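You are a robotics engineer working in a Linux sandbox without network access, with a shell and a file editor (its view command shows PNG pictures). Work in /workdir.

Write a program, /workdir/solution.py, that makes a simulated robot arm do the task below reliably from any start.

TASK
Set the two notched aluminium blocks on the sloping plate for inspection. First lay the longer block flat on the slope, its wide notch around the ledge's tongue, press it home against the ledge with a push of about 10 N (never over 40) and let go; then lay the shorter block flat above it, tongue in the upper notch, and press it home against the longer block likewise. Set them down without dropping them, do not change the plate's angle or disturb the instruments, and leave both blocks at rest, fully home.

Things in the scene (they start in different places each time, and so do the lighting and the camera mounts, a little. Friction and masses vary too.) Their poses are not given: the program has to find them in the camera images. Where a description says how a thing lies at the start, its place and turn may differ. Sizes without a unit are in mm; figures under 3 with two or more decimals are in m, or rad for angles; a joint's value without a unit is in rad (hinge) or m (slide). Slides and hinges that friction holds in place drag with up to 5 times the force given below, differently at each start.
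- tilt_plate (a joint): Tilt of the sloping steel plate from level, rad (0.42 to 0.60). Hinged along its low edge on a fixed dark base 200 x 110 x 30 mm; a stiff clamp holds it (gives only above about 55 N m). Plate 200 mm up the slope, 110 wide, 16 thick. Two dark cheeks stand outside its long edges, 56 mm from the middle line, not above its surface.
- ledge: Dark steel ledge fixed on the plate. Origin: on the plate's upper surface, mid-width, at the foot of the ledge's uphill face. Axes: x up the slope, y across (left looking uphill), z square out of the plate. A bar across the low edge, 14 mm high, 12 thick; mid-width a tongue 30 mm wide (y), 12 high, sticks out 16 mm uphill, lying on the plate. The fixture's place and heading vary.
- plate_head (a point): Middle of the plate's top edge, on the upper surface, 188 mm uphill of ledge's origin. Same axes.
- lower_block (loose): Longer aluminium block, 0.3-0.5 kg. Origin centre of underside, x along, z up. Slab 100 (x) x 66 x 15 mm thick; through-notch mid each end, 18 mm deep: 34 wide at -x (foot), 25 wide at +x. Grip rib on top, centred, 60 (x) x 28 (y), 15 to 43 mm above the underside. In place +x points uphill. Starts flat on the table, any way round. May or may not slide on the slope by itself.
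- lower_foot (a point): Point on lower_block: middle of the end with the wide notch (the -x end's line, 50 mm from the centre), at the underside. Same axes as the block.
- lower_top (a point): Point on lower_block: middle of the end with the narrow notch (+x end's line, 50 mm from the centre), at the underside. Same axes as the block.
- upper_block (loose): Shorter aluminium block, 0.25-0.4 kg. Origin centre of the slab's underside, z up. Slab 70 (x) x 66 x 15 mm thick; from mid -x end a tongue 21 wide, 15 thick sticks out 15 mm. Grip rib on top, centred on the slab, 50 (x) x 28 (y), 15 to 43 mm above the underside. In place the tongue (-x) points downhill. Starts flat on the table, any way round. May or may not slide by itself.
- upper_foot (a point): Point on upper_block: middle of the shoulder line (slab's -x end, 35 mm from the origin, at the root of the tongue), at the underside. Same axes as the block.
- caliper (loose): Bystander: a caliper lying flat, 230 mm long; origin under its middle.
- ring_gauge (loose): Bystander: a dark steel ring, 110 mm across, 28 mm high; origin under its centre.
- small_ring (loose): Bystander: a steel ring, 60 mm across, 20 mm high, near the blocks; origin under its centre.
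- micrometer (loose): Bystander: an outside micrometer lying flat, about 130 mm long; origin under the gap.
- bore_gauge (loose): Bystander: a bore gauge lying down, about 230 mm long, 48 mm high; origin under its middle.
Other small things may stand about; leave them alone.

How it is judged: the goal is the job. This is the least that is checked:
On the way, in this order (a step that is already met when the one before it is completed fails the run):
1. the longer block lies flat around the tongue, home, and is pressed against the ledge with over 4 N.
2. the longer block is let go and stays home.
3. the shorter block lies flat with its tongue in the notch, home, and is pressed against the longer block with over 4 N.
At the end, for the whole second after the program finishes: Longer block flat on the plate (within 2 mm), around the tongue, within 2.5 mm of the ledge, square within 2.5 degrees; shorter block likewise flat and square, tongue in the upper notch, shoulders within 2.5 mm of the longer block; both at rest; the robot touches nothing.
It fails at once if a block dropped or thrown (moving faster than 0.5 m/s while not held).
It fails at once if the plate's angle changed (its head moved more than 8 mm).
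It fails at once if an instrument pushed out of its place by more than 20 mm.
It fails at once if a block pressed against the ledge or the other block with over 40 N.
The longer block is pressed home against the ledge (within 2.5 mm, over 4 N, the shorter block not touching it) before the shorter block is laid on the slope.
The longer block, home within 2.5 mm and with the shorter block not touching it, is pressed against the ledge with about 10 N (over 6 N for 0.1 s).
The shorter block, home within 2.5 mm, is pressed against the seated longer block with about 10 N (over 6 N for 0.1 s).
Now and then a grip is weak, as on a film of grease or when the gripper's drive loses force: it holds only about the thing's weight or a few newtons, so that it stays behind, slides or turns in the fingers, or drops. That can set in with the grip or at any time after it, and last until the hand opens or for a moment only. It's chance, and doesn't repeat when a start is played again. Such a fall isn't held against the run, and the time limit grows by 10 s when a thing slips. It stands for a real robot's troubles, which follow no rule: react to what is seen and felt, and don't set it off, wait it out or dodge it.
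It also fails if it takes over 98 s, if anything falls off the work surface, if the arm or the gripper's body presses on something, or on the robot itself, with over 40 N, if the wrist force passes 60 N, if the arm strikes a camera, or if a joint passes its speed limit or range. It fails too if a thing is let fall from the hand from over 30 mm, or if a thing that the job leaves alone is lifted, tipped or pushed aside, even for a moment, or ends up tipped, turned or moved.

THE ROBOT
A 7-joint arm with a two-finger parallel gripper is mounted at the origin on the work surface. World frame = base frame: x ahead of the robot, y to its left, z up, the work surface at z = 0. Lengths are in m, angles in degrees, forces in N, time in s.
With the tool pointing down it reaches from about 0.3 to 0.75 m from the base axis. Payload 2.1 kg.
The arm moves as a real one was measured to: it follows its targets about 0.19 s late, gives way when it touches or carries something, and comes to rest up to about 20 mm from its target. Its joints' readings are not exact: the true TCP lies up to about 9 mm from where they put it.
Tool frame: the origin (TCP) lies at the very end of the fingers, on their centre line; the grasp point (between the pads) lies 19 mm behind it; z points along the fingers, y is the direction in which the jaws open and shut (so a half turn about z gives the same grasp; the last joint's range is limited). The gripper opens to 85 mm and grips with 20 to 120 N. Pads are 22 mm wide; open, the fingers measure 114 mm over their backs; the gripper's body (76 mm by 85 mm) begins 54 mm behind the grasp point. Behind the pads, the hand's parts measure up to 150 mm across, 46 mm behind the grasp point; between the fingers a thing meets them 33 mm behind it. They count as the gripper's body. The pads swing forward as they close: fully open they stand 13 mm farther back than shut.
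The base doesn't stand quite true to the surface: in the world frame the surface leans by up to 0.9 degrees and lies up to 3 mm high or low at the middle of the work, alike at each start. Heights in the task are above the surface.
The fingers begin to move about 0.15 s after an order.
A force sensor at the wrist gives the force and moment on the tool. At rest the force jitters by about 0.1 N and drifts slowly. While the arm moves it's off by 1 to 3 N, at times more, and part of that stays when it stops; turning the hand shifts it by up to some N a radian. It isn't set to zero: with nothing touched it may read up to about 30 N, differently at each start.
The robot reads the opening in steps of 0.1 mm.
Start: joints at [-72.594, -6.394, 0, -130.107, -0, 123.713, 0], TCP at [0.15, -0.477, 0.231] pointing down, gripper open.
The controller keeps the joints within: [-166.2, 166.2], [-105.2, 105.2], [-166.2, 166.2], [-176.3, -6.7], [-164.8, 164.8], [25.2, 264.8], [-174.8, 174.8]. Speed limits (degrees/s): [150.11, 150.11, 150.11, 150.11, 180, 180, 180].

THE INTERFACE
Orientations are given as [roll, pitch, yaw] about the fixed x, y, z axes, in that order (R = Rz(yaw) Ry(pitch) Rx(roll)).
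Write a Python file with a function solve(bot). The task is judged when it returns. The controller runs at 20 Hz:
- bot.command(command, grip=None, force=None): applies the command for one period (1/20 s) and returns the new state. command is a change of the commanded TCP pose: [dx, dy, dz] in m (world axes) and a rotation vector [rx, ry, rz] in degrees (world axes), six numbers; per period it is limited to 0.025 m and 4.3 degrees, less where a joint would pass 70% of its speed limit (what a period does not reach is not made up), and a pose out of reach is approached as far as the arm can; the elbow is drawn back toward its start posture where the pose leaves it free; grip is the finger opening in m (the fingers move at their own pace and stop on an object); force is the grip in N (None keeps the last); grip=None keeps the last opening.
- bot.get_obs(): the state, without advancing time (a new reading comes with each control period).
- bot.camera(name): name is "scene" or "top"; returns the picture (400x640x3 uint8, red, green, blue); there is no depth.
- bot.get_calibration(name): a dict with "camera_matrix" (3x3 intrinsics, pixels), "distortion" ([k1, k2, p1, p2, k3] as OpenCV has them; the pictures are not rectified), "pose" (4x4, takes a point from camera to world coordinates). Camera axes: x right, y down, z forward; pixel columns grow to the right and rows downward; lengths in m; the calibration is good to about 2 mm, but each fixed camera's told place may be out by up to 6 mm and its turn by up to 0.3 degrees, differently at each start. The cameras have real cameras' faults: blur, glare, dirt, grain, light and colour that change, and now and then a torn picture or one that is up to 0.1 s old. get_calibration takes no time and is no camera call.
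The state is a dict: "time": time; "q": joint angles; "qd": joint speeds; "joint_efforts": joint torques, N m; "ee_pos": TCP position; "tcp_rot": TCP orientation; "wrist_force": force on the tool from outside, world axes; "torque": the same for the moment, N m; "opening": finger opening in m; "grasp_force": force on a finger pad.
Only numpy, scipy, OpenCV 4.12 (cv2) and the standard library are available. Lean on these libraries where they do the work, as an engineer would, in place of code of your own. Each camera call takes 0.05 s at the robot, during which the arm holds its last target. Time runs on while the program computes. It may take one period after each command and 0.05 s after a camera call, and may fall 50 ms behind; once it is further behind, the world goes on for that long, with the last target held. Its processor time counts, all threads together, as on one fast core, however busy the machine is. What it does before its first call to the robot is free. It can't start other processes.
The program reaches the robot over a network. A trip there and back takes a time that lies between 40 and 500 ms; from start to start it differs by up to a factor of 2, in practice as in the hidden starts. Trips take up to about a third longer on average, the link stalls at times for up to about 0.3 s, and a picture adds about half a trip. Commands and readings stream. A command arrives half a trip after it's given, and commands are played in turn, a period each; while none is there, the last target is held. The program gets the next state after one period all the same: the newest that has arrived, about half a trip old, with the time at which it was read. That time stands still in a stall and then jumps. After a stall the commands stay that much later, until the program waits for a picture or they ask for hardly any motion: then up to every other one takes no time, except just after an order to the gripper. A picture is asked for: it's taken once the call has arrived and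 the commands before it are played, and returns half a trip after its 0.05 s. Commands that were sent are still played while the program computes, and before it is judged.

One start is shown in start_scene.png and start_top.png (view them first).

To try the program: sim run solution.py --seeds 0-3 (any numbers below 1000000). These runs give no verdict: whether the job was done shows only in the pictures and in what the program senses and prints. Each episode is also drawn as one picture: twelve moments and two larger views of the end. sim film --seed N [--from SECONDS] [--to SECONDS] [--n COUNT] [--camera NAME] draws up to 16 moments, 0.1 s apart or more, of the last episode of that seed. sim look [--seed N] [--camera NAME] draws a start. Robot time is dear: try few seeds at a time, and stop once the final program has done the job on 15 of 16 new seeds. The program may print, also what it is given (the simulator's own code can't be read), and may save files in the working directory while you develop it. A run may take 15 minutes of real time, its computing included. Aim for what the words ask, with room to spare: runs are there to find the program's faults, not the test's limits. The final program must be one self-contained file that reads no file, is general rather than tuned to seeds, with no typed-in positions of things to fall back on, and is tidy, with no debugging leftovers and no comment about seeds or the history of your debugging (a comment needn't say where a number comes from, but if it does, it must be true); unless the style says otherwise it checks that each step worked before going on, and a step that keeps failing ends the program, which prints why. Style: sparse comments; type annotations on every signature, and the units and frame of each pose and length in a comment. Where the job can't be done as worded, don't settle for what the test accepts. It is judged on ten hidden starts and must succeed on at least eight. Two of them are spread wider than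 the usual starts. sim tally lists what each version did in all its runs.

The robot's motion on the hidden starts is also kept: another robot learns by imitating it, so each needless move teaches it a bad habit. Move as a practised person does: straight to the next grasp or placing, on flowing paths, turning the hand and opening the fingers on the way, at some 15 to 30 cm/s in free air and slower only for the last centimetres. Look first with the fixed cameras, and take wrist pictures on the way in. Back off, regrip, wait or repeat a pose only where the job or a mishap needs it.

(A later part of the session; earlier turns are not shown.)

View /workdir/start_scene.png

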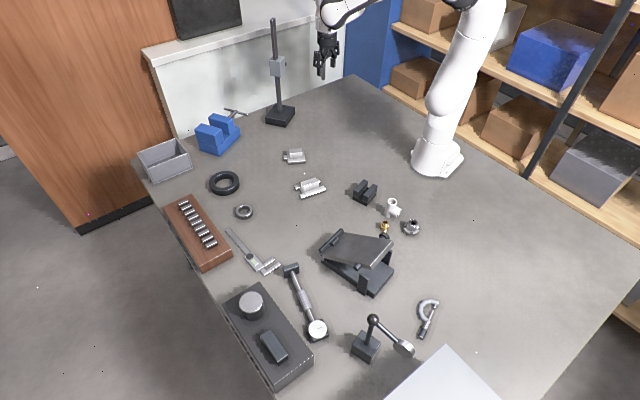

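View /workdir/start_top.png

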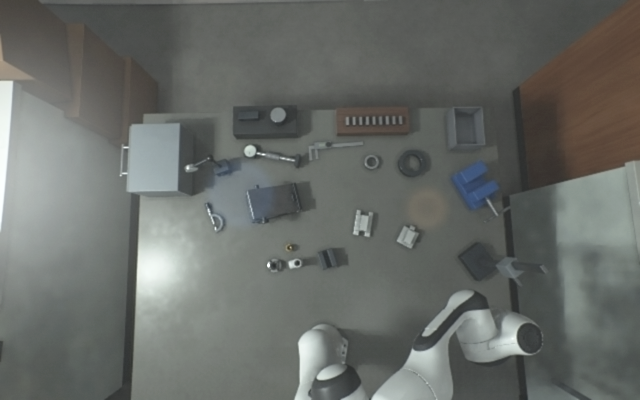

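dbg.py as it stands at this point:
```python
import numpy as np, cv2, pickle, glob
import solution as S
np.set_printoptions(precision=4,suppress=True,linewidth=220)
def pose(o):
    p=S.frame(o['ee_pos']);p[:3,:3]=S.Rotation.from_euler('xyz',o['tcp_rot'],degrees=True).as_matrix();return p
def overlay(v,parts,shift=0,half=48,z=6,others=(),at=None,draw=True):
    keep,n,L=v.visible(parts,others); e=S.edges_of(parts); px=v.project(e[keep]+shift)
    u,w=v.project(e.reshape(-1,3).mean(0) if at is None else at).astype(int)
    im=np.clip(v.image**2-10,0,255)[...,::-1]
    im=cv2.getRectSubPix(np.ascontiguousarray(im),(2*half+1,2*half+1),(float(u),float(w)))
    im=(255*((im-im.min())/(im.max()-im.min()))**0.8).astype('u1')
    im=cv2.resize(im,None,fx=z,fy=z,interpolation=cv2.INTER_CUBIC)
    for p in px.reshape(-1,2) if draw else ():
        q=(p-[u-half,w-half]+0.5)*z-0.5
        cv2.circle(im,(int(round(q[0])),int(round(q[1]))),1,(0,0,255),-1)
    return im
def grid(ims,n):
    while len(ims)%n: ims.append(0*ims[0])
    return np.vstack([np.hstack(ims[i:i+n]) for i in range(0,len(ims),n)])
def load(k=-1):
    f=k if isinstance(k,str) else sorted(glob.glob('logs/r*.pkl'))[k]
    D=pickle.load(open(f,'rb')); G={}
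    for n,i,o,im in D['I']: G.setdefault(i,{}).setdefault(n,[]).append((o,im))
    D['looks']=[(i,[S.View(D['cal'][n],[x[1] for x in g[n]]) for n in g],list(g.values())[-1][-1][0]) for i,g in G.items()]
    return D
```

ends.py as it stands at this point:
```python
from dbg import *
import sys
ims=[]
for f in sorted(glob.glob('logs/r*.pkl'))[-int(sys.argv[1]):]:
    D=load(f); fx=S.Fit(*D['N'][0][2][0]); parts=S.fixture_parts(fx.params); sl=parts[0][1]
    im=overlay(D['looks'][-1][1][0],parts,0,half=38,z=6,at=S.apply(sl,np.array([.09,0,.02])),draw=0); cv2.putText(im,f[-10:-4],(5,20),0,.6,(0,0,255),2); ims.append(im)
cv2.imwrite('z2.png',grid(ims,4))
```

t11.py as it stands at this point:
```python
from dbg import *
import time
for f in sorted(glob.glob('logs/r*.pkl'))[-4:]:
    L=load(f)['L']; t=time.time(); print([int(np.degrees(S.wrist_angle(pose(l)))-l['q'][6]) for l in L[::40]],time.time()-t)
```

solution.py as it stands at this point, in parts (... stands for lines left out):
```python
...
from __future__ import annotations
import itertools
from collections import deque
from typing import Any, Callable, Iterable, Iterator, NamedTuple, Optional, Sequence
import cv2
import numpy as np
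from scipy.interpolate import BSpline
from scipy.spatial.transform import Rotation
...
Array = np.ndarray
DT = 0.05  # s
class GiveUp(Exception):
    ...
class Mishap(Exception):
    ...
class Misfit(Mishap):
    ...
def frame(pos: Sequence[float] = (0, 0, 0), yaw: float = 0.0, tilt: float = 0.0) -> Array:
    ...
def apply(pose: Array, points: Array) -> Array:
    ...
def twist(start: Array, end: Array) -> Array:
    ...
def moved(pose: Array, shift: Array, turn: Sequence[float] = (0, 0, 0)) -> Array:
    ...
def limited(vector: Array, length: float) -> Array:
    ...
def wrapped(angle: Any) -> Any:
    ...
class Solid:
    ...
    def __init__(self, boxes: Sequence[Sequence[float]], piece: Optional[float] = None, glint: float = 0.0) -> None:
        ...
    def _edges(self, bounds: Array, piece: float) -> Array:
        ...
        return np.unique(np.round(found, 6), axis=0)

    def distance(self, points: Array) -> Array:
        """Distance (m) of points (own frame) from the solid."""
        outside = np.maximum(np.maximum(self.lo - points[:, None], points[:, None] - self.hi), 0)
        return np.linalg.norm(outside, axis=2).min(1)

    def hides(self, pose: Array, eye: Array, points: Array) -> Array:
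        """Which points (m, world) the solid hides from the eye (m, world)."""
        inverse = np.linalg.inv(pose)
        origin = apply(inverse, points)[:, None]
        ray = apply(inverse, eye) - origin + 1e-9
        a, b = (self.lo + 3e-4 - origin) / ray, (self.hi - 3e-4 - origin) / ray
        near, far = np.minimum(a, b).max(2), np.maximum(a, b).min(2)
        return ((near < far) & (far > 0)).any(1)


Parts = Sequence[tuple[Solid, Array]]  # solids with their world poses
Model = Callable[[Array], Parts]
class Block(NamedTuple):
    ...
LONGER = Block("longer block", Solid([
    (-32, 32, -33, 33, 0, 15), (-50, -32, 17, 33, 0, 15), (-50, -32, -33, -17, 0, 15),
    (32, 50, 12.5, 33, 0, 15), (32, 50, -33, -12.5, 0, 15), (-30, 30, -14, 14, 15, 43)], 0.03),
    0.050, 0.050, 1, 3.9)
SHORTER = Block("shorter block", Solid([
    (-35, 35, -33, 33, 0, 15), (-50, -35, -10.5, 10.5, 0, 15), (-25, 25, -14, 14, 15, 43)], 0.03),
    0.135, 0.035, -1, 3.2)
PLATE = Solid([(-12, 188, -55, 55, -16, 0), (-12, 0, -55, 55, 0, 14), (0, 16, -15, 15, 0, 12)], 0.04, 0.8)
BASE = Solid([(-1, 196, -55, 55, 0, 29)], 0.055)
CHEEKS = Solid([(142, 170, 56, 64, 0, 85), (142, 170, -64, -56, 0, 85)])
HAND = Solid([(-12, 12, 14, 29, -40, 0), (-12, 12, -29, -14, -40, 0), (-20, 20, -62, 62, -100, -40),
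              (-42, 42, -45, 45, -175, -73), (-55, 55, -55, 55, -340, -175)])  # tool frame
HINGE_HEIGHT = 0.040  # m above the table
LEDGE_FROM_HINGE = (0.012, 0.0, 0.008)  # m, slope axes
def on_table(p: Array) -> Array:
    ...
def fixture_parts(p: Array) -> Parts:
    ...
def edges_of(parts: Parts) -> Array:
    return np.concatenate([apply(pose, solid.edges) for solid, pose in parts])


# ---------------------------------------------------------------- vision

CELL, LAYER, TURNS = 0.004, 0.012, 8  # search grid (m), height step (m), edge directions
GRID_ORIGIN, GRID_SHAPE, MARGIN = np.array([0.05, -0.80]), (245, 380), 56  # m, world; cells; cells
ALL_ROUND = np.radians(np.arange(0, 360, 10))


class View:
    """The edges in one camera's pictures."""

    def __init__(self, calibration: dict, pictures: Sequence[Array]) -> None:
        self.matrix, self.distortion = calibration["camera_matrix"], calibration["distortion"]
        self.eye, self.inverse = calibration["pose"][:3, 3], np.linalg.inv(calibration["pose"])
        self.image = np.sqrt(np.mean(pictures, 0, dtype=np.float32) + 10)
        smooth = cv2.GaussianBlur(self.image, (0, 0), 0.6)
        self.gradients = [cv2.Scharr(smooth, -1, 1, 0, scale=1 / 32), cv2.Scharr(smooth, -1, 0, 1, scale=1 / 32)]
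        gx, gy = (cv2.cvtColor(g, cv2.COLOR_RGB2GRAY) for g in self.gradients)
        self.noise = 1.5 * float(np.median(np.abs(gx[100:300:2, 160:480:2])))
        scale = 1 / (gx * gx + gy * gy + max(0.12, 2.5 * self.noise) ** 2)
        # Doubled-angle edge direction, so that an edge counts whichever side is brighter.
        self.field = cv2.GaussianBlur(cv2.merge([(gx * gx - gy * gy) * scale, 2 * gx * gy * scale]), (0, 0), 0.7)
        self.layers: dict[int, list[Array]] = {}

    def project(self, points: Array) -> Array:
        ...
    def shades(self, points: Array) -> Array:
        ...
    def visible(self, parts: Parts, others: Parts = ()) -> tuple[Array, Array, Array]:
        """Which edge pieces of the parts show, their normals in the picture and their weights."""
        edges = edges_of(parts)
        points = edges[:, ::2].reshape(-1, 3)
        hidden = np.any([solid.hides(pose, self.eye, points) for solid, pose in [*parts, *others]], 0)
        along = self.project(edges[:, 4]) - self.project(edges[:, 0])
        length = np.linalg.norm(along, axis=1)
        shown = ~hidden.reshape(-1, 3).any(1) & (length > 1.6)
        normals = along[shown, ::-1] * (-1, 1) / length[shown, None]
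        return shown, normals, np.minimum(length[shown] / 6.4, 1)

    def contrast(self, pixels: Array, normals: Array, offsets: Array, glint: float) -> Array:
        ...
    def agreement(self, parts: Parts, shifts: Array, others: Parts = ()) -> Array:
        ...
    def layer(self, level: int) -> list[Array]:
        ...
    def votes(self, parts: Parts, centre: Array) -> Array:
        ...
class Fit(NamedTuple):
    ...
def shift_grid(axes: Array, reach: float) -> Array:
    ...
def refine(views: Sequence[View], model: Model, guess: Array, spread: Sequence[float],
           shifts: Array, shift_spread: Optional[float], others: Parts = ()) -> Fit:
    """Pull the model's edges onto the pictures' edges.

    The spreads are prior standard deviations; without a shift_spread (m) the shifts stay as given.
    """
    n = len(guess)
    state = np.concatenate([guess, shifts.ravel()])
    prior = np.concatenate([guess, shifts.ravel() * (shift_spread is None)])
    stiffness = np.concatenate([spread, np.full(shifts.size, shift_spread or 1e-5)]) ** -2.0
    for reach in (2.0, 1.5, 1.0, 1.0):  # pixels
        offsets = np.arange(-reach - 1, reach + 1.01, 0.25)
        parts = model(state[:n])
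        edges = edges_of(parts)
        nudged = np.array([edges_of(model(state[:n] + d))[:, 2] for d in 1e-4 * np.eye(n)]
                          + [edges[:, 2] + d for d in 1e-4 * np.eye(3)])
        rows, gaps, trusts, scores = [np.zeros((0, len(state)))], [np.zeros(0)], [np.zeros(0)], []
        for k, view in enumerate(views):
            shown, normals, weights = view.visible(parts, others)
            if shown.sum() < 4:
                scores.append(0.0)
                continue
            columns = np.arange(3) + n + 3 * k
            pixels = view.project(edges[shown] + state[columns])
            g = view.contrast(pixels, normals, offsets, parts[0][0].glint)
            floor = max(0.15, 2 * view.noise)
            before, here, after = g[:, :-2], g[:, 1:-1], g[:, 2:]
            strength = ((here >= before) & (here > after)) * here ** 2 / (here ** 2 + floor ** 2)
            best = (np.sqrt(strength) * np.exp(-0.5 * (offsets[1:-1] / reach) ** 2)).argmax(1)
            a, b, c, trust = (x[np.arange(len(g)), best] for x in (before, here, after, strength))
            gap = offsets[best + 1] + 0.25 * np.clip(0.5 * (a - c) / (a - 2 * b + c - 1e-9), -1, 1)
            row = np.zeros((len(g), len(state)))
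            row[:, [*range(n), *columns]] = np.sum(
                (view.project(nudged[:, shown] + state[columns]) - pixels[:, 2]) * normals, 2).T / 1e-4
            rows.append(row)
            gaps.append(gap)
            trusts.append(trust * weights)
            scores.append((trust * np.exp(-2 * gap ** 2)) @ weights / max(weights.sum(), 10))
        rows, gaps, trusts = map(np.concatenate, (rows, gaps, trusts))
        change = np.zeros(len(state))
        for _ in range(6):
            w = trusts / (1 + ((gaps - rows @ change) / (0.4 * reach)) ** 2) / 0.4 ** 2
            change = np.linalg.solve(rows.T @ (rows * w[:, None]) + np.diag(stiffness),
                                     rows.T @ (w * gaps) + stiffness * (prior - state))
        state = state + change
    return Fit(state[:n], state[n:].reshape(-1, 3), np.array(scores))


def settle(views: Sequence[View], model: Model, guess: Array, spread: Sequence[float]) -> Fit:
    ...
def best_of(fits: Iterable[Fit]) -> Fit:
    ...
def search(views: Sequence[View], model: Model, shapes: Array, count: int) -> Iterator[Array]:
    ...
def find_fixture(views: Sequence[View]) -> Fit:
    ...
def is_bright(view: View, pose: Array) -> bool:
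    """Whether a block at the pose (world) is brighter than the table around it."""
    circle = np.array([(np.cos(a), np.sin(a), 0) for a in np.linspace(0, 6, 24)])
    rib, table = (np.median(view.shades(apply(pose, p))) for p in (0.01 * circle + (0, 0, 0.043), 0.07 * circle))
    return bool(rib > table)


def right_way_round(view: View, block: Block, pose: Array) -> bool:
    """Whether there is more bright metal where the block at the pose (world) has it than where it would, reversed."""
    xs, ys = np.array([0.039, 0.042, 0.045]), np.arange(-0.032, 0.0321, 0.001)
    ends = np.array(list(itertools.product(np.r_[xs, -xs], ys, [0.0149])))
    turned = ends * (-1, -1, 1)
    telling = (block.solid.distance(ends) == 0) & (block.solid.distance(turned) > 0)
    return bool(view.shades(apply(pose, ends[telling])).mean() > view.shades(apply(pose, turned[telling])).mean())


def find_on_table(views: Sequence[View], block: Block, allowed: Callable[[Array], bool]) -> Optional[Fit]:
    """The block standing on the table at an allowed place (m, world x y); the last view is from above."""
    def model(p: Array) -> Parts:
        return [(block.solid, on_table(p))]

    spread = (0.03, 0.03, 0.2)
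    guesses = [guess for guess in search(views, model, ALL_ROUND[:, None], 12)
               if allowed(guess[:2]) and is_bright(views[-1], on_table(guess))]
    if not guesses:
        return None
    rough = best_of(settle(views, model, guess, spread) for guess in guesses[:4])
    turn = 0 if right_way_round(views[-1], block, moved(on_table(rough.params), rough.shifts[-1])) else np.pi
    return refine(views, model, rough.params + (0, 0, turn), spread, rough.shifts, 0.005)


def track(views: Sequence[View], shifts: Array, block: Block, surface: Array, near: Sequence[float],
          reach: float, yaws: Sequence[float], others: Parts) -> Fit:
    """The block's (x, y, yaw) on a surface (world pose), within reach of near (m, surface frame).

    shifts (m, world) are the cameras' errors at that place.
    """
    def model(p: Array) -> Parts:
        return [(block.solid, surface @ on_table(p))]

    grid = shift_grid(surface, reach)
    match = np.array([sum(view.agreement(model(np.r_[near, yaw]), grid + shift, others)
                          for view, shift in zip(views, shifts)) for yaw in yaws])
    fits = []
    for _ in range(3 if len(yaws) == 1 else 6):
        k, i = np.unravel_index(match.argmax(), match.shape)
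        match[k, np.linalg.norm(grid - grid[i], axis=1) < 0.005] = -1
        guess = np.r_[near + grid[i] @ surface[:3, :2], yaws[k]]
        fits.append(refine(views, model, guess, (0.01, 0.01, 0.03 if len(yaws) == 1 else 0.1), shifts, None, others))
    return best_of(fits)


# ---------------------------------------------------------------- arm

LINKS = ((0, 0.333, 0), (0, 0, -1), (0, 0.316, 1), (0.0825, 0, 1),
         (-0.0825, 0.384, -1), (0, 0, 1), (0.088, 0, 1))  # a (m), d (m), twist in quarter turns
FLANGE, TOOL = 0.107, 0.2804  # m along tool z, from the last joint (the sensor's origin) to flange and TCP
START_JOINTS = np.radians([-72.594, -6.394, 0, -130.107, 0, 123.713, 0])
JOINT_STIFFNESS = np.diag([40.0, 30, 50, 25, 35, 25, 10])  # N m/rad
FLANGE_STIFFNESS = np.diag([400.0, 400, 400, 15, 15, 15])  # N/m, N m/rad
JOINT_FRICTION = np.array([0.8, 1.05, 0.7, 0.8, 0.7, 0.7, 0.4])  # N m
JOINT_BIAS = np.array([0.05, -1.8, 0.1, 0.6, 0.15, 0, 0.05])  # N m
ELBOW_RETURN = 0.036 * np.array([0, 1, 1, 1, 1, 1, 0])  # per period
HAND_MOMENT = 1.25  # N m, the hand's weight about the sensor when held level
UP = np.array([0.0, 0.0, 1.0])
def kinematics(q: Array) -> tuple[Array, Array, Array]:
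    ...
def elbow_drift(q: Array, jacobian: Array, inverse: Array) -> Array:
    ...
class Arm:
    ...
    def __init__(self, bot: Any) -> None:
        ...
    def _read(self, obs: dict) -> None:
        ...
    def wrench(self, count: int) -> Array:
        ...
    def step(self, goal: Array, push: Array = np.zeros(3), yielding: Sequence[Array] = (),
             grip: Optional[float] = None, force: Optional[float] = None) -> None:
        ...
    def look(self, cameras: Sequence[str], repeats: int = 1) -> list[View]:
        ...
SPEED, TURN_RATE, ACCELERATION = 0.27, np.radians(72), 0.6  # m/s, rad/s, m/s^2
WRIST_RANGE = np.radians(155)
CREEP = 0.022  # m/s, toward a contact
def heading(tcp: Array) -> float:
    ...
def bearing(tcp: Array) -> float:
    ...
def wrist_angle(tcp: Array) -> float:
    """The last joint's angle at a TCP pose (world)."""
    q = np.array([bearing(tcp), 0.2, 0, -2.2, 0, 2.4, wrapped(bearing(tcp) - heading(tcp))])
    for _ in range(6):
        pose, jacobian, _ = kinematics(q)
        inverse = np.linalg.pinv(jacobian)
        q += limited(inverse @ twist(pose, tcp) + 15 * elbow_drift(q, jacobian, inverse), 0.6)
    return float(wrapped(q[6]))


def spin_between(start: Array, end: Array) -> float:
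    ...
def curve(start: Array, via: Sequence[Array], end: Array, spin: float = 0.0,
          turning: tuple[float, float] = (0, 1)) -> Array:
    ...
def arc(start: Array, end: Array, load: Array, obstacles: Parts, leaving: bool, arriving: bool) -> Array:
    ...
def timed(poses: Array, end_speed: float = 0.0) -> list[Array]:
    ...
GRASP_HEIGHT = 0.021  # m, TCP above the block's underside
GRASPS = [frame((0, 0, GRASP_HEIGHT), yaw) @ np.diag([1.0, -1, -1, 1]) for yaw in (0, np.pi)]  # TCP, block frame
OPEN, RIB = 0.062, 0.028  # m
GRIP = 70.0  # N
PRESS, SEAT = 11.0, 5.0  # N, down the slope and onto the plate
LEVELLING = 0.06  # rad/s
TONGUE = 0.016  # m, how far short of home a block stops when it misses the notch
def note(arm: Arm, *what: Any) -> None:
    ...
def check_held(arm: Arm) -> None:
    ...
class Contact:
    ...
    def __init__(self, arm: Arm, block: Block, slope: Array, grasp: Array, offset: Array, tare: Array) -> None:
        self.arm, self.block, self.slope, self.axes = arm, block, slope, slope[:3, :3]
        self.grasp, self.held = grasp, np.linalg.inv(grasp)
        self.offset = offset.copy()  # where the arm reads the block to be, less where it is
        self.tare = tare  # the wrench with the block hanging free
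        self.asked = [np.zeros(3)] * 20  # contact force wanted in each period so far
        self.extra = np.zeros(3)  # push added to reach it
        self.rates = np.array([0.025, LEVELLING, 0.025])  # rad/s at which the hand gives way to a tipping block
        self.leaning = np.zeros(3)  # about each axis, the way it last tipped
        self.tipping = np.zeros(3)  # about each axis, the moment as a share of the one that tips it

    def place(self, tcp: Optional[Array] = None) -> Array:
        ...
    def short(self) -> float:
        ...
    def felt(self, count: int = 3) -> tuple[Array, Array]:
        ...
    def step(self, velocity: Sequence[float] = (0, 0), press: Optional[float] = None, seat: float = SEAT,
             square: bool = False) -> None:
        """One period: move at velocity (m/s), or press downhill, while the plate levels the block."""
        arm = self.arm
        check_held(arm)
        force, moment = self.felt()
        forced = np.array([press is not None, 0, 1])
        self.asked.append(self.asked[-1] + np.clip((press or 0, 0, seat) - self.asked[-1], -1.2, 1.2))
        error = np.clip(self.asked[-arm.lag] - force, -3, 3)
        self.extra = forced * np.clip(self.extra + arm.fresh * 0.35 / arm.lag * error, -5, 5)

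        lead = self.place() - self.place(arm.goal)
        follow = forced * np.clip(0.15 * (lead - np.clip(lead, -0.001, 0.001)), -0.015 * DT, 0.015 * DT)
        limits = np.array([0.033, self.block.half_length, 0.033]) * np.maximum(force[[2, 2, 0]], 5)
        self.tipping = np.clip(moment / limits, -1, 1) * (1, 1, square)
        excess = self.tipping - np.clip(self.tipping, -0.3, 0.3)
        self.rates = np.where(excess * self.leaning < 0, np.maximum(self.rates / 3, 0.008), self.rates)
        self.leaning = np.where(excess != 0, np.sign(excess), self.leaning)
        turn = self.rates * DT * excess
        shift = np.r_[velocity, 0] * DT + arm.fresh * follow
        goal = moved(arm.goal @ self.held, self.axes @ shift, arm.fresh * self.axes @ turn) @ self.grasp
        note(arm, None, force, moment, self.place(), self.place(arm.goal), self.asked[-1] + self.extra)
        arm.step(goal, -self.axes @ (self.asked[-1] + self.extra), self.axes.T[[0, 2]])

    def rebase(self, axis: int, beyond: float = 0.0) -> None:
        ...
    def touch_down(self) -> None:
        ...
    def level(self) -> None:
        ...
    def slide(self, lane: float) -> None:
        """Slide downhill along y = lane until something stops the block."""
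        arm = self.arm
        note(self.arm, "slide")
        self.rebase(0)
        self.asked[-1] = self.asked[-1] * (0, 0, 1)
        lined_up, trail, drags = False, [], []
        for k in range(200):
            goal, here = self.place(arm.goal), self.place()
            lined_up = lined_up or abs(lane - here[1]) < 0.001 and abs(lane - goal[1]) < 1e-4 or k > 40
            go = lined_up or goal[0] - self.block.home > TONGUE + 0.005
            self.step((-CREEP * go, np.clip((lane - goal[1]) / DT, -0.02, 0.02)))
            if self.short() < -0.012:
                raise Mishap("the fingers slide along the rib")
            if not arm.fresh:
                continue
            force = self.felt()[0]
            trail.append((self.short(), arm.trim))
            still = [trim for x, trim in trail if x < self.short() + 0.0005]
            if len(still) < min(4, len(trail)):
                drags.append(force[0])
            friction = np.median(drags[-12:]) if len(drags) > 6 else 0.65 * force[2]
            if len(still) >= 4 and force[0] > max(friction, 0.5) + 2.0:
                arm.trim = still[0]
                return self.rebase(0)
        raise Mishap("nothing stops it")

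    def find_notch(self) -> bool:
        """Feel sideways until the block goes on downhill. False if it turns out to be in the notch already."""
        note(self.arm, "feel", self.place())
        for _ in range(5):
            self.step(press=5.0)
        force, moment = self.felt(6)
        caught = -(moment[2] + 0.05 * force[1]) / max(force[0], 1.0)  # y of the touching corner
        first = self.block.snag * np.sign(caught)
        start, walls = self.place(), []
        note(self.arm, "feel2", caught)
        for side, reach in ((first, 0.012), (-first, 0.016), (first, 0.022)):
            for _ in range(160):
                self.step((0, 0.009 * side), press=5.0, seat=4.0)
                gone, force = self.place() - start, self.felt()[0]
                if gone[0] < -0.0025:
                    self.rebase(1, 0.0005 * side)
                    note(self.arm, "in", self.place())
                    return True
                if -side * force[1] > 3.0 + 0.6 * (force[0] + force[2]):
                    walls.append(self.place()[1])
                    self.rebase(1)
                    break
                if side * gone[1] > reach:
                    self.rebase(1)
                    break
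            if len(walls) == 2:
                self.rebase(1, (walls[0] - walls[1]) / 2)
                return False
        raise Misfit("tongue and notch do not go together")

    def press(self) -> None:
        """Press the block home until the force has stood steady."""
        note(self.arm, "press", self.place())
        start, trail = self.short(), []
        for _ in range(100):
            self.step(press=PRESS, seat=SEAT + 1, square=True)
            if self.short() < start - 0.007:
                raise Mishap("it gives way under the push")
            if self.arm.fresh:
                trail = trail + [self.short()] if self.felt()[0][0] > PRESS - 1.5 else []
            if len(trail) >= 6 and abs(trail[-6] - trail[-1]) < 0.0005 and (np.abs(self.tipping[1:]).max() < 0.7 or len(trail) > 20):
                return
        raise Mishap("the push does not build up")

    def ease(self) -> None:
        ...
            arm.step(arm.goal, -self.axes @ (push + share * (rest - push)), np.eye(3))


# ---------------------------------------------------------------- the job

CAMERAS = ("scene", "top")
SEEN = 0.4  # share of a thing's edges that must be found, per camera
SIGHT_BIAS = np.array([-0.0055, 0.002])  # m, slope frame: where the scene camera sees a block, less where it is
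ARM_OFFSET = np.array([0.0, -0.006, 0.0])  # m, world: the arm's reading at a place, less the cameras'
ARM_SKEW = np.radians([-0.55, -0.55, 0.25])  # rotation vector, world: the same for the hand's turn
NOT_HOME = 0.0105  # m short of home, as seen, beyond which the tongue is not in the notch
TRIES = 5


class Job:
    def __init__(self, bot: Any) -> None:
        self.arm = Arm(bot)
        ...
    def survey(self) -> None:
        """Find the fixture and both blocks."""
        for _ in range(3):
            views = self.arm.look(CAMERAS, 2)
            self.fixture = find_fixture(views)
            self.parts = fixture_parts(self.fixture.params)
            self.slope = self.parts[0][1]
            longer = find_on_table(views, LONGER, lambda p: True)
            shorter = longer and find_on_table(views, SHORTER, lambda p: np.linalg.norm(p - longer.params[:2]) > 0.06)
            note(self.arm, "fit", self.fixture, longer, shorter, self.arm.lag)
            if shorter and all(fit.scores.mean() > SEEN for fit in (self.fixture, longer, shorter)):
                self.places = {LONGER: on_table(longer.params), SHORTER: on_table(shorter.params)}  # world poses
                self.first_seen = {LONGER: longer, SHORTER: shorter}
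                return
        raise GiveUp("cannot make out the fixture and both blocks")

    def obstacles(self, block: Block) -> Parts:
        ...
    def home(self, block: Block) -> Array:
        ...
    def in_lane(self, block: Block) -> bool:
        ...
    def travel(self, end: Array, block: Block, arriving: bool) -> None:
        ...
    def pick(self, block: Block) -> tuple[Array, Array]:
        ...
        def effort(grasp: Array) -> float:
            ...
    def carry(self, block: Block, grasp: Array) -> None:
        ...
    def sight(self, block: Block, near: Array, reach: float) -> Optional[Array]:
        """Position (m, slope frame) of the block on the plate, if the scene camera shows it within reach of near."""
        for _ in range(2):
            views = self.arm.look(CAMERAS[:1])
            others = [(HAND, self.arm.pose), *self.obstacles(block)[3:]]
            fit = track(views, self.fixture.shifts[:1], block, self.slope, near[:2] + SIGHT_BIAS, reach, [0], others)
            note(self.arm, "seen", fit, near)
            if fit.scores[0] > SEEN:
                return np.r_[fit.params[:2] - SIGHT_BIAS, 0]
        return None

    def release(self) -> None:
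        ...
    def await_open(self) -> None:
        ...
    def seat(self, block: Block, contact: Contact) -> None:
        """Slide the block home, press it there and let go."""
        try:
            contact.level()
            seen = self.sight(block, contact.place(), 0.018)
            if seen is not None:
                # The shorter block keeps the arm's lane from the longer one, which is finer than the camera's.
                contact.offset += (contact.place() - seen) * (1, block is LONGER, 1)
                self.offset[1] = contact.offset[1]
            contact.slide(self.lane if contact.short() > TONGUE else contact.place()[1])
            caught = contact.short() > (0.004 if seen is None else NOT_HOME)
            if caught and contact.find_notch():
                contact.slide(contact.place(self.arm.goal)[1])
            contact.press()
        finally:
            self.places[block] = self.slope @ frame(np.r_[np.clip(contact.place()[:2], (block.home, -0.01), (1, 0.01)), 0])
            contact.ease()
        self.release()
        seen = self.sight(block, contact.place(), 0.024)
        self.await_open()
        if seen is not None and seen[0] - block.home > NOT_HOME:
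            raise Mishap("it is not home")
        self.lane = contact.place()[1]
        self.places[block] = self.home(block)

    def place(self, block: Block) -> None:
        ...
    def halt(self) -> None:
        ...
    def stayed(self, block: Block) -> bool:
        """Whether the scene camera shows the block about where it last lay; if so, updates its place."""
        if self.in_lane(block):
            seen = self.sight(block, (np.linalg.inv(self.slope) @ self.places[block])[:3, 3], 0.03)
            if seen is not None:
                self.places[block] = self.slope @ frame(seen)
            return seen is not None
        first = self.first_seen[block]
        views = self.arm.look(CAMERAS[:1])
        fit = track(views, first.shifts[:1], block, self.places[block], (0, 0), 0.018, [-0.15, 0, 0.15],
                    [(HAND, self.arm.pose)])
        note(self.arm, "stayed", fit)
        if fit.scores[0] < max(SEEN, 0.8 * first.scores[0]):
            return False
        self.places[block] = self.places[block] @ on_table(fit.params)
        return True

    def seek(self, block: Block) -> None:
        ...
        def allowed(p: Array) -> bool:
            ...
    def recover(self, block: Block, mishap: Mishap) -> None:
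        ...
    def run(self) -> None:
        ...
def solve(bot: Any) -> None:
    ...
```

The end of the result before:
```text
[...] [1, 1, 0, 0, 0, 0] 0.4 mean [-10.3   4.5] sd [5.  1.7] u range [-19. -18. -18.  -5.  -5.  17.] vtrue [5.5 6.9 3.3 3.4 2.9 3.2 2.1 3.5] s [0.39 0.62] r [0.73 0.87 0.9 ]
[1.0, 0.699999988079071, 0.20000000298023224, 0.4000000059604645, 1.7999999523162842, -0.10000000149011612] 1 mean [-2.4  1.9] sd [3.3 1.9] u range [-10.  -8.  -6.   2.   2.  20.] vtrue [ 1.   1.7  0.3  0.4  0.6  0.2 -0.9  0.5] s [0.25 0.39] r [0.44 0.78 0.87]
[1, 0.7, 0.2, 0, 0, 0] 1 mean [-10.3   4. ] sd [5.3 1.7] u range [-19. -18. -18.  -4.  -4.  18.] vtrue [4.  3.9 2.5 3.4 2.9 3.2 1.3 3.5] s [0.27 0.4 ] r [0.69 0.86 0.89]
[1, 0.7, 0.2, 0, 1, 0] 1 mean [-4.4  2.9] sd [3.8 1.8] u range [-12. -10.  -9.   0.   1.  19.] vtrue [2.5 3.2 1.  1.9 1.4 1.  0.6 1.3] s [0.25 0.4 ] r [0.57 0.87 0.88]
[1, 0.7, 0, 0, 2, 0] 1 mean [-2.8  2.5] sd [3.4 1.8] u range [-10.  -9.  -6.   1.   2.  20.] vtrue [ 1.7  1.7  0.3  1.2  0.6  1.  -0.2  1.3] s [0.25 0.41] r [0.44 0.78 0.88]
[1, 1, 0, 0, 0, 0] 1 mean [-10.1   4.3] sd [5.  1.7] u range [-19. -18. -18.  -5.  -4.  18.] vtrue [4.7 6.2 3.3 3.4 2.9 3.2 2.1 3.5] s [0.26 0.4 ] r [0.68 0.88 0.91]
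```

```bash
cd /workdir; python3 - <<'E'
s=open('solution.py').read()
def rep(a,b,n=1):
    global s
    assert s.count(a)==n,(a,s.count(a))
    s=s.replace(a,b)
def between(a,b,new):
    global s
    i=s.index(a); j=s.index(b,i) if b else len(s)
    s=s[:i]+new+s[j:]
between("    def hides(","\n\nParts =",'''    def cast(self, pose: Array, eye: Array, rays: Array, inset: float = 0.0) -> tuple[Array, Array]:
        """Where rays (world) from the eye (m, world) enter the solid, in ray lengths, and through which axis."""
        origin, rays = (eye - pose[:3, 3]) @ pose[:3, :3], (rays @ pose[:3, :3] + 1e-12)[:, None]
        a, b = (self.lo + inset - origin) / rays, (self.hi - inset - origin) / rays
        entries = np.minimum(a, b)
        depths = entries.max(2)
        depths[depths > np.maximum(a, b).min(2)] = np.inf
        return depths.min(1), entries[np.arange(len(rays)), depths.argmin(1)].argmax(1)
''')
rep("[solid.hides(pose, self.eye, points) for solid, pose in [*parts, *others]], 0)","[solid.cast(pose, self.eye, points - self.eye, 3e-4)[0] < 1\n                         for solid, pose in [*parts, *others]], 0)")
rep("        self.layers: dict","        self.slopes = cv2.merge([gx * np.sqrt(scale), gy * np.sqrt(scale)])\n        self.layers: dict")
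rep("# ---------------------------------------------------------------- arm",'''def shaded(view: View, solid: Solid, pose: Array, others: Parts) -> tuple[Array, Array]:
    """Pixels of the solid's unhidden outlines at a pose (world), and the brightness gradient expected at each."""
    corners = view.project(apply(pose, solid.corners))
    first = np.floor(corners.min(0)) - 4
    size = (np.ceil(corners.max(0)) + 5 - first).astype(int)
    fine = first + (np.indices(3 * size[::-1])[::-1].reshape(2, -1).T - 1) / 3
    flat = cv2.undistortPoints(fine[:, None], view.matrix, view.distortion)[:, 0]
    rays = np.c_[flat, np.ones(len(flat))] @ view.inverse[:3, :3]
    depth, axis = solid.cast(pose, view.eye, rays)
    hidden = np.any([other.cast(place, view.eye, rays)[0] < depth for other, place in others], 0)
    hit = np.isfinite(depth)
    inverse = np.linalg.inv(pose)
    outward = np.diag(np.sign(apply(inverse, view.eye)))
    points = apply(inverse, view.eye + rays[hit] * depth[hit, None]) - 2e-4 * outward[axis[hit]]
    near = np.array([solid.distance(points + 0.003 * direction) > 0 for direction in outward])
    shade = np.zeros(len(rays))
    shade[hit] = FACE_SHADES[axis[hit]] + EDGE_GLINTS @ (near[[1, 2, 0]] & near[[2, 0, 1]])
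    shade, hidden = (cv2.resize(np.float32(x).reshape(3 * size[::-1]), tuple(size), interpolation=cv2.INTER_AREA)
                     for x in (shade, hidden))
    gradient = np.dstack(np.gradient(cv2.GaussianBlur(shade, (0, 0), 0.8))[::-1])
    used = (cv2.dilate(hidden, np.ones((3, 3), np.uint8)) < 0.5) & (np.abs(gradient).sum(2) > 0.02)
    return first + np.argwhere(used)[:, ::-1], gradient[used]


def match_shading(view: View, empty: View, block: Block, pose: Array, reach: float, others: Parts) -> tuple[Array, float]:
    """Shift (m, x y of the pose) of a block lying square on the slope from the pose (world), and how well it matches.

    empty is the same camera's view of the bare plate, whose own edges must not be taken for the block's.
    """
    pixels, gradient = shaded(view, block.solid, pose, others)
    if len(pixels) < 60:
        return np.zeros(2), 0.0
    shifts = np.array(list(itertools.product(np.arange(-reach, reach, 0.001), np.arange(-0.013, 0.013, 0.0006))))
    moves = view.project(pose[:3, 3] + shifts @ pose[:3, :2].T) - view.project(pose[:3, 3])
    where = np.float32(pixels + moves[:, None])
    now, before = (np.einsum("snk,nk->s", cv2.remap(v.slopes, where, None, cv2.INTER_CUBIC), gradient)
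                   / np.linalg.norm(gradient, axis=1).sum() for v in (view, empty))
    plausible = now - 0.5 * np.maximum(before, 0) - 0.1 * (shifts[:, 0] / reach) ** 2
    best = np.where(np.abs(shifts - shifts[plausible.argmax()]).max(1) < 0.005, now, -1).argmax()
    return shifts[best], float(now[best])


# ---------------------------------------------------------------- arm''')
rep("ALL_ROUND = np.radians(np.arange(0, 360, 10))\n","""ALL_ROUND = np.radians(np.arange(0, 360, 10))
# How much brighter than the plate a block on it looks: the faces across, and the edges along, its x, y and z.
FACE_SHADES, EDGE_GLINTS = np.array([1.0, 0.7, 0.2]), np.array([0.4, 1.8, 0.0])
""")
rep("    for _ in range(3 if len(yaws) == 1 else 6):","    for _ in range(6):")
rep("(0.01, 0.01, 0.03 if len(yaws) == 1 else 0.1)","(0.01, 0.01, 0.1)")
between("            views = self.arm.look(CAMERAS[:1])\n            others","        return None",'''            view, = self.arm.look(CAMERAS[:1])
            pose = self.slope @ frame(np.r_[near[:2] + SIGHT_BIAS, 0])
            hand = moved(self.arm.pose, -self.slope[:3, :3] @ self.offset)
            others = [(solid, moved(place, error)) for solid, place in [(HAND, hand), *self.obstacles(block)[3:]]]
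            shift, score = match_shading(view, self.bare, block, moved(pose, error), reach, others)
            note(self.arm, "seen", (near[:2] + shift, round(score, 2)), near)
            if score > SEEN:
                return np.r_[near[:2] + shift, 0]
''')
rep('''within reach of near."""
        for _ in range(2):''','''within reach of near."""
        error = self.fixture.shifts[0]
        for _ in range(2):''')
rep("                self.first_seen =","                self.bare = views[0]\n                self.first_seen =")
rep("np.array([-0.0055, 0.002])","np.array([-0.003, 0.001])")
rep("NOT_HOME = 0.0105","NOT_HOME = 0.008")
# feel
between("    def find_notch(","    def press(",'''    def find_notch(self) -> None:
        """Feel sideways, away from the corner that has caught, until the tongue is in the notch."""
        note(self.arm, "feel", self.place())
        for _ in range(5):
            self.step(press=5.0)
        force, moment = self.felt(6)
        corner = -(moment[2] + 0.05 * force[1]) / max(force[0], 1.0)  # its y from the block's middle
        first = self.block.snag * (1 if corner > 0 else -1)
        start, trim = self.place(), self.arm.trim
        note(self.arm, "feel2", corner, self.friction)
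        for side, reach in ((first, 0.008), (-first, 0.014), (first, 0.018)):
            for _ in range(120):
                self.step((0, 0.009 * side), press=5.0, seat=4.0)
                gone, force = self.place() - start, self.felt()[0]
                at_wall = -side * force[1] > 2.5 + max(self.friction, 0.25) * 9.0
                if gone[0] < -0.0025 or at_wall:
                    self.arm.trim = trim
                    note(self.arm, "in", self.place(), at_wall)
                    return self.rebase(1, side * (-0.0015 if at_wall else 0.0005))
                if side * gone[1] > reach:
                    break
            self.rebase(1)
        self.arm.trim = trim
        raise Misfit("tongue and notch do not go together")

''')
rep('''            friction = np.median(drags[-12:]) if len(drags) > 6 else 0.65 * force[2]
            if len(still) >= 4 and force[0] > max(friction, 0.5) + 2.0:''','''            if len(drags) > 6:
                self.friction = float(np.clip(np.median(drags[-15:]) / SEAT, 0.1, 0.8))
            if len(still) >= 4 and force[0] > self.friction * SEAT + 2.0:''')
rep("        self.rates = np.array([0.025, L","        self.friction = 0.6  # coefficient, until it has been felt\n        self.rates = np.array([0.025, L")
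rep("self.axes.T[[0, 2]])","self.axes.T[[0, 1, 2] if square else [0, 2]])")
rep('''            caught = contact.short() > (0.004 if seen is None else NOT_HOME)
            if caught and contact.find_notch():
''','''            if contact.short() > (NOT_HOME / 2 if seen is None else NOT_HOME):
                contact.find_notch()
''')
open('solution.py','w').write(s)
E
cat > t14.py <<'E'
from dbg import *
import time
C=pickle.load(open('held.pkl','rb')); rng=np.random.default_rng(1)
def up(v):
    gx,gy=(cv2.cvtColor(g, cv2.COLOR_RGB2GRAY) for g in v.gradients); sc=1/np.sqrt(gx*gx+gy*gy+max(.12,2.5*v.noise)**2); v.slopes=cv2.merge([gx*sc,gy*sc]); return v
for off in (0,-.015,.015):
  E=[];t0=time.time()
  for c in C:
    near=np.array([c['t'][0]+off,c['dv']])+rng.normal(0,.003,2); sh=c['fx'].shifts[0]; B=getattr(S,c['B'])
    oth=[(S.HAND,S.moved(c['P'],sh-S.ARM_OFFSET))]+([(S.LONGER.solid,S.moved(c['sl']@S.frame((.05,0,0)),sh))] if B is S.SHORTER else [])
    d,s=S.match_shading(up(c['V']),up(c['R']),B,S.moved(c['sl']@S.frame((*(near+S.SIGHT_BIAS),0)),sh),.024,oth); p=near+d
    E.append([(p[0]-c['t'][0])*1e3,(p[1]-c['dv'])*1e3,s,(p[1]-c['t'][1])*1e3])
  E=np.array(E); print(off,(time.time()-t0)/len(C),E[:,:2].mean(0),E[:,:2].std(0),np.sort(E[:,2])[:4],E[np.isfinite(E[:,3]),3].round(1)); print(E[:,0].round().astype(int))
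  if off==0: print([(c['f'],c['B'][0],c['j'],round(e[1],1)) for c,e in zip(C,E) if c['j']==0 and c['B']=='LONGER'])
for f in sorted(glob.glob('logs/r*.pkl'))[1:]:
    L=load(f)['L']; x=np.array([l['x'][0] for l in L if l['tag']=='slide' and l['x'] is not None]); print(round(np.median(x[:,0]/x[:,2]),2),end=' ')
E
OMP_NUM_THREADS=1 python3 t14.py | sed 's/np.float64//g'
```

```text
0 0.14828327824087703 [-0.1561  1.2703] [2.1594 1.9706] [0.4926 0.5058 0.5079 0.5101] [ 1.3  2.2 -1.2 -0.4 -0.2 -0.  -1.3 -0.5]
[-1  0 -2  0  2  2  5  4  1  3  2  1  2  0  5  0  0 -1  0  0 -1  0  0  0  1  0  0  1  1  1  1  0  0  1  2  1  2  2  0  1 -5 -2 -6 -6  0  1  1  2 -2 -1 -2 -2 -1 -2 -2 -3 -4 -2 -2 -2 -2 -2 -3 -3  2  2  2  1]
[('171952', 'L', 0, (1.5)), ('173810', 'L', 0, (-0.7)), ('173833', 'L', 0, (0.5)), ('173870', 'L', 0, (-0.1)), ('817720', 'L', 0, (-0.3)), ('818191', 'L', 0, (1.2)), ('818882', 'L', 0, (-1.3)), ('818903', 'L', 0, (2.5)), ('859156', 'L', 0, (-0.6)), ('859484', 'L', 0, (0.7)), ('860795', 'L', 0, (2.0)), ('866813', 'L', 0, (1.0)), ('867228', 'L', 0, (0.9)), ('867251', 'L', 0, (0.5))]
-0.015 0.09314599107293521 [0.3535 1.2542] [2.1997 2.1037] [0.4899 0.4973 0.5504 0.5547] [ 2.   1.5 -0.3 -0.2 -0.8 -0.4 -1.7 -0.3]
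[-1  1 -1  1  3  2  5  4  2  3  2  2  2  2  5  1  1  0  1  0 -1  1  0  0  1  2  1  1  1  1  1  0 -1  2  3  1  3  3  0  1 -4 -1 -6 -5  2  3  2  3 -2 -2 -1 -2 -3 -1 -1 -3 -2 -1 -2 -3 -2 -2 -3 -2  2  2  2  2]
0.015 0.1135852897868437 [-0.6354  1.2065] [2.0249 2.0844] [0.4314 0.4638 0.4653 0.4672] [ 0.4  1.5 -0.4  0.  -0.6 -1.1 -1.4 -0.1]
[-1 -1 -2  0  2  1  4  4  1  1  0  0  1  0  4  0 -1 -1  0 -1 -2 -1  0 -1 -1 -1  0  0  0 -1  0  0 -1  1  2  1  1  1 -1  0 -5 -2 -7 -5  0  1  0  1 -4 -3 -2 -2 -2 -2 -2 -2 -3 -1 -2 -3 -3 -3 -3 -4  1  2  1  1]
0.19 0.25 0.21 0.25 0.18 0.25 0.22 0.21 0.18 0.18 0.14 0.15 0.2 0.26
```

```bash
cd /workdir; python3 - <<'E'
s=open('solution.py').read()
def rep(a,b,n=1):
    global s
    assert s.count(a)==n,(a,s.count(a))
    s=s.replace(a,b)
def between(a,b,new):
    global s
    i=s.index(a); j=s.index(b,i) if b else len(s)
    s=s[:i]+new+s[j:]
rep("NOT_HOME = 0.008","NOT_HOME = 0.0075")
rep("is brighter than the table around it.","is no darker than the table around it.")
rep("bool(rib > table)","bool(rib > 0.95 * table)")
rep('''def right_way_round(view: View, block: Block, pose: Array) -> bool:
    """Whether there is more bright metal where the block at the pose (world) has it than where it would, reversed."""''','''def end_contrast(view: View, block: Block, pose: Array) -> float:
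    """Brightness where the block at the pose (world) has metal, less that where it would have it if reversed."""''')
rep("bool(view.shades(apply(pose, ends[telling])).mean() > view.shades(apply(pose, turned[telling])).mean())","float(np.mean(view.shades(apply(pose, ends[telling])) - view.shades(apply(pose, turned[telling]))))")
between("    turn = 0 if right_way_round","\n\ndef track",'''    ahead, behind = (refine(views, model, rough.params + (0, 0, turn), spread, rough.shifts, 0.005)
                     for turn in (0, np.pi))
    contrast = end_contrast(views[-1], block, moved(on_table(rough.params), rough.shifts[-1]))
    return ahead if contrast + 15 * (ahead.scores - behind.scores).sum() > 0 else behind
''')
rep("fit.scores.mean() > SEEN for fit","fit.scores.mean() > SEEN - 0.05 for fit")
open('solution.py','w').write(s)
w=open('wrap.txt').read()
w=w.replace("            o=bot.command(c,grip,force); s.L","""            fake=False; g0=grip
            for k,(kind,tag,nth,ticks) in enumerate(INJ):
                st=s.st.setdefault(k,0)
                if st==0 and s.tag==tag and s.cnt.get(tag)==nth and len(s.L)-s.N[-1][0]>=ticks: st=1; s.t0=len(s.L); print('INJECT',kind,bot.get_obs()['time'],bot.get_obs()['ee_pos'])
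                if st==1:
                    if (g0 or 0)>0.04: st=2
                    elif kind=='stay' and bot.get_obs()['ee_pos'][2]>0.047 or kind=='drop' and len(s.L)-s.t0>4: st=2; grip=0.0
                    else: grip=0.031; fake=True
                s.st[k]=st
            o=bot.command(c,grip,force)
            if fake and o['opening']<0.033: o=dict(o,opening=0.027,grasp_force=70.0)
            s.L""").replace("s.x=None\n        def get_obs","s.x=None; s.st={}; s.cnt={}\n        def get_obs").replace("s.tag=tag; s.N","s.cnt[tag]=s.cnt.get(tag,0)+1; s.tag=tag; s.N")
w=w.replace("    try: _solve(p)","""    if FLIP:
        sv=Job.survey
        def sv2(self): sv(self); self.places[LONGER]=self.places[LONGER]@frame(yaw=np.pi)
        Job.survey=sv2
    try: _solve(p)""")
open('wrap.txt','w').write(w)
E
cat > go.sh <<'E'
#!/bin/bash
(cat solution.py; echo "INJ=${2:-[]}; FLIP=${3:-0}"; cat wrap.txt) > dev.py; sim run dev.py --seeds $1 | sed 's/array//g' | tee -a runs.txt
E
./go.sh 10 "[('stay','close',1,0),('loose','slide',2,25)]"; ./go.sh 14 "[('loose','press',1,0),('stay','close',3,0)]"; ./go.sh 15 "[]" 1; python3 ends.py 3
```

View /workdir/z2.png

```text
seed 10: ran (40.5 s, 1.64 s of it while the program computed)
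  peaks (forces smoothed over 0.04 s; joint_speed as a share of its limit): {'wrist_N': 12.1, 'joint_speed': 0.37}
  printed:
    2.2 fit (([ 0.5754, -0.0195,  1.278 ,  0.5281]), ([0.61, 0.6 ])) (([ 0.541 , -0.1391,  2.7572]), ([0.71, 0.76])) (([ 0.6296, -0.2311,  3.6694]), ([0.72, 0.77])) 7
    INJECT stay 5.225 [ 0.5394 -0.1437  0.0282]
    longer block: it is not in the fingers
    8.1 stayed (([ 0.0001, -0.0038, -0.0219]), ([0.7]))
    15.5 seen (([0.0792, 0.0016]), 0.68) [ 0.0792 -0.0022  0.003 ]
    17.8 press [0.0485 0.0006 0.0002]
    19.4 seen (([0.0473, 0.0014]), 0.68) [0.0483 0.0006 0.0002]
    28.9 seen (([ 0.1747, -0.0019]), 0.82) [ 0.1657 -0.0015  0.0028]
    INJECT loose 30.1333 [0.6128 0.0916 0.1486]
    31.4 press [ 0.1361  0.0022 -0.0079]
    shorter block: it gives way under the push
    33.3 seen (([0.132 , 0.0021]), 0.66) [ 0.135   0.0007 -0.    ]
    35.0 seen (([0.1326, 0.003 ]), 0.68) [0.1326 0.0022 0.0007]
    35.9 press [0.1322 0.0019 0.0002]
    37.6 seen (([0.1323, 0.0029]), 0.71) [0.1323 0.0015 0.0004]
    Both blocks are home.
    logs/r179921944370.pkl
seed 10 drawn, picture: /workdir/pics/film_27_10.png
1 run
seed 14: ran (23.6 s, 3.03 s of it while the program computed)
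  peaks (forces smoothed over 0.04 s; joint_speed as a share of its limit): {'wrist_N': 6.09, 'joint_speed': 0.28}
  printed:
    2.6 fit (([0.6651, 0.1221, 1.8618, 0.5454]), ([0.63, 0.57])) (([ 0.5402, -0.3204,  2.2525]), ([0.47, 0.71])) (([ 0.6021, -0.1894,  5.0403]), ([0.54, 0.75])) 7
    10.6 seen (([0.0788, 0.0004]), 0.38) [ 0.0778 -0.001   0.0062]
    11.0 seen (([0.0788, 0.0004]), 0.41) [ 0.0778 -0.001   0.0062]
    12.9 press [0.05   0.0011 0.0004]
    INJECT loose 12.875 [0.6555 0.1488 0.1023]
    longer block: it gives way under the push
    14.7 seen (([ 0.051 , -0.0007]), 0.33) [ 0.05    0.0009 -0.    ]
    15.0 seen (([ 0.052 , -0.0001]), 0.33) [ 0.05    0.0009 -0.    ]
    20.3 sought (([0.0531, 0.0024, 3.1222]), ([0.38, 0.48])) (([ 0.7852, -0.1023,  4.698 ]), ([0.33, 0.39]))
    21.7 sought (([ 0.0537,  0.0019, -0.0208]), ([0.43, 0.51])) (([ 0.7851, -0.1033,  4.7131]), ([0.31, 0.38]))
    Stopped: the longer block is not to be seen standing upright on the table or the plate.
    logs/r179921951717.pkl
seed 14 drawn, picture: /workdir/pics/film_28_14.png
1 run
seed 15: ran (49.18 s, 1.46 s of it while the program computed)
  peaks (forces smoothed over 0.04 s; joint_speed as a share of its limit): {'wrist_N': 10.8, 'joint_speed': 0.44}
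  printed:
    1.6 fit (([0.5591, 0.0903, 1.2042, 0.5372]), ([0.59, 0.68])) (([0.4502, 0.0107, 4.7419]), ([0.62, 0.86])) (([ 0.6422, -0.2876,  4.2361]), ([0.76, 0.52])) 7
    10.2 seen (([0.0802, 0.0002]), 0.53) [ 0.0802 -0.0018  0.0039]
    11.7 feel [ 0.0655  0.0003 -0.0001]
    11.9 feel2 0.0005660934505458008 0.20762298033817367
    longer block: tongue and notch do not go together
    21.7 seen (([0.0626, 0.0216]), 0.41) [ 0.0656  0.01   -0.    ]
    28.9 seen (([0.0826, 0.0002]), 0.6) [ 0.0786 -0.0012 -0.0003]
    31.0 press [0.0514 0.0009 0.0002]
    32.6 seen (([ 0.051 , -0.0003]), 0.59) [0.051  0.0001 0.0004]
    42.1 seen (([ 0.1767, -0.0013]), 0.81) [ 0.1647 -0.0009  0.0018]
    44.7 press [0.1356 0.0018 0.0001]
    46.3 seen (([0.1324, 0.0012]), 0.66) [0.1354 0.0022 0.0002]
    Both blocks are home.
    logs/r179921962554.pkl
seed 15 drawn, picture: /workdir/pics/film_29_15.png
1 run
```

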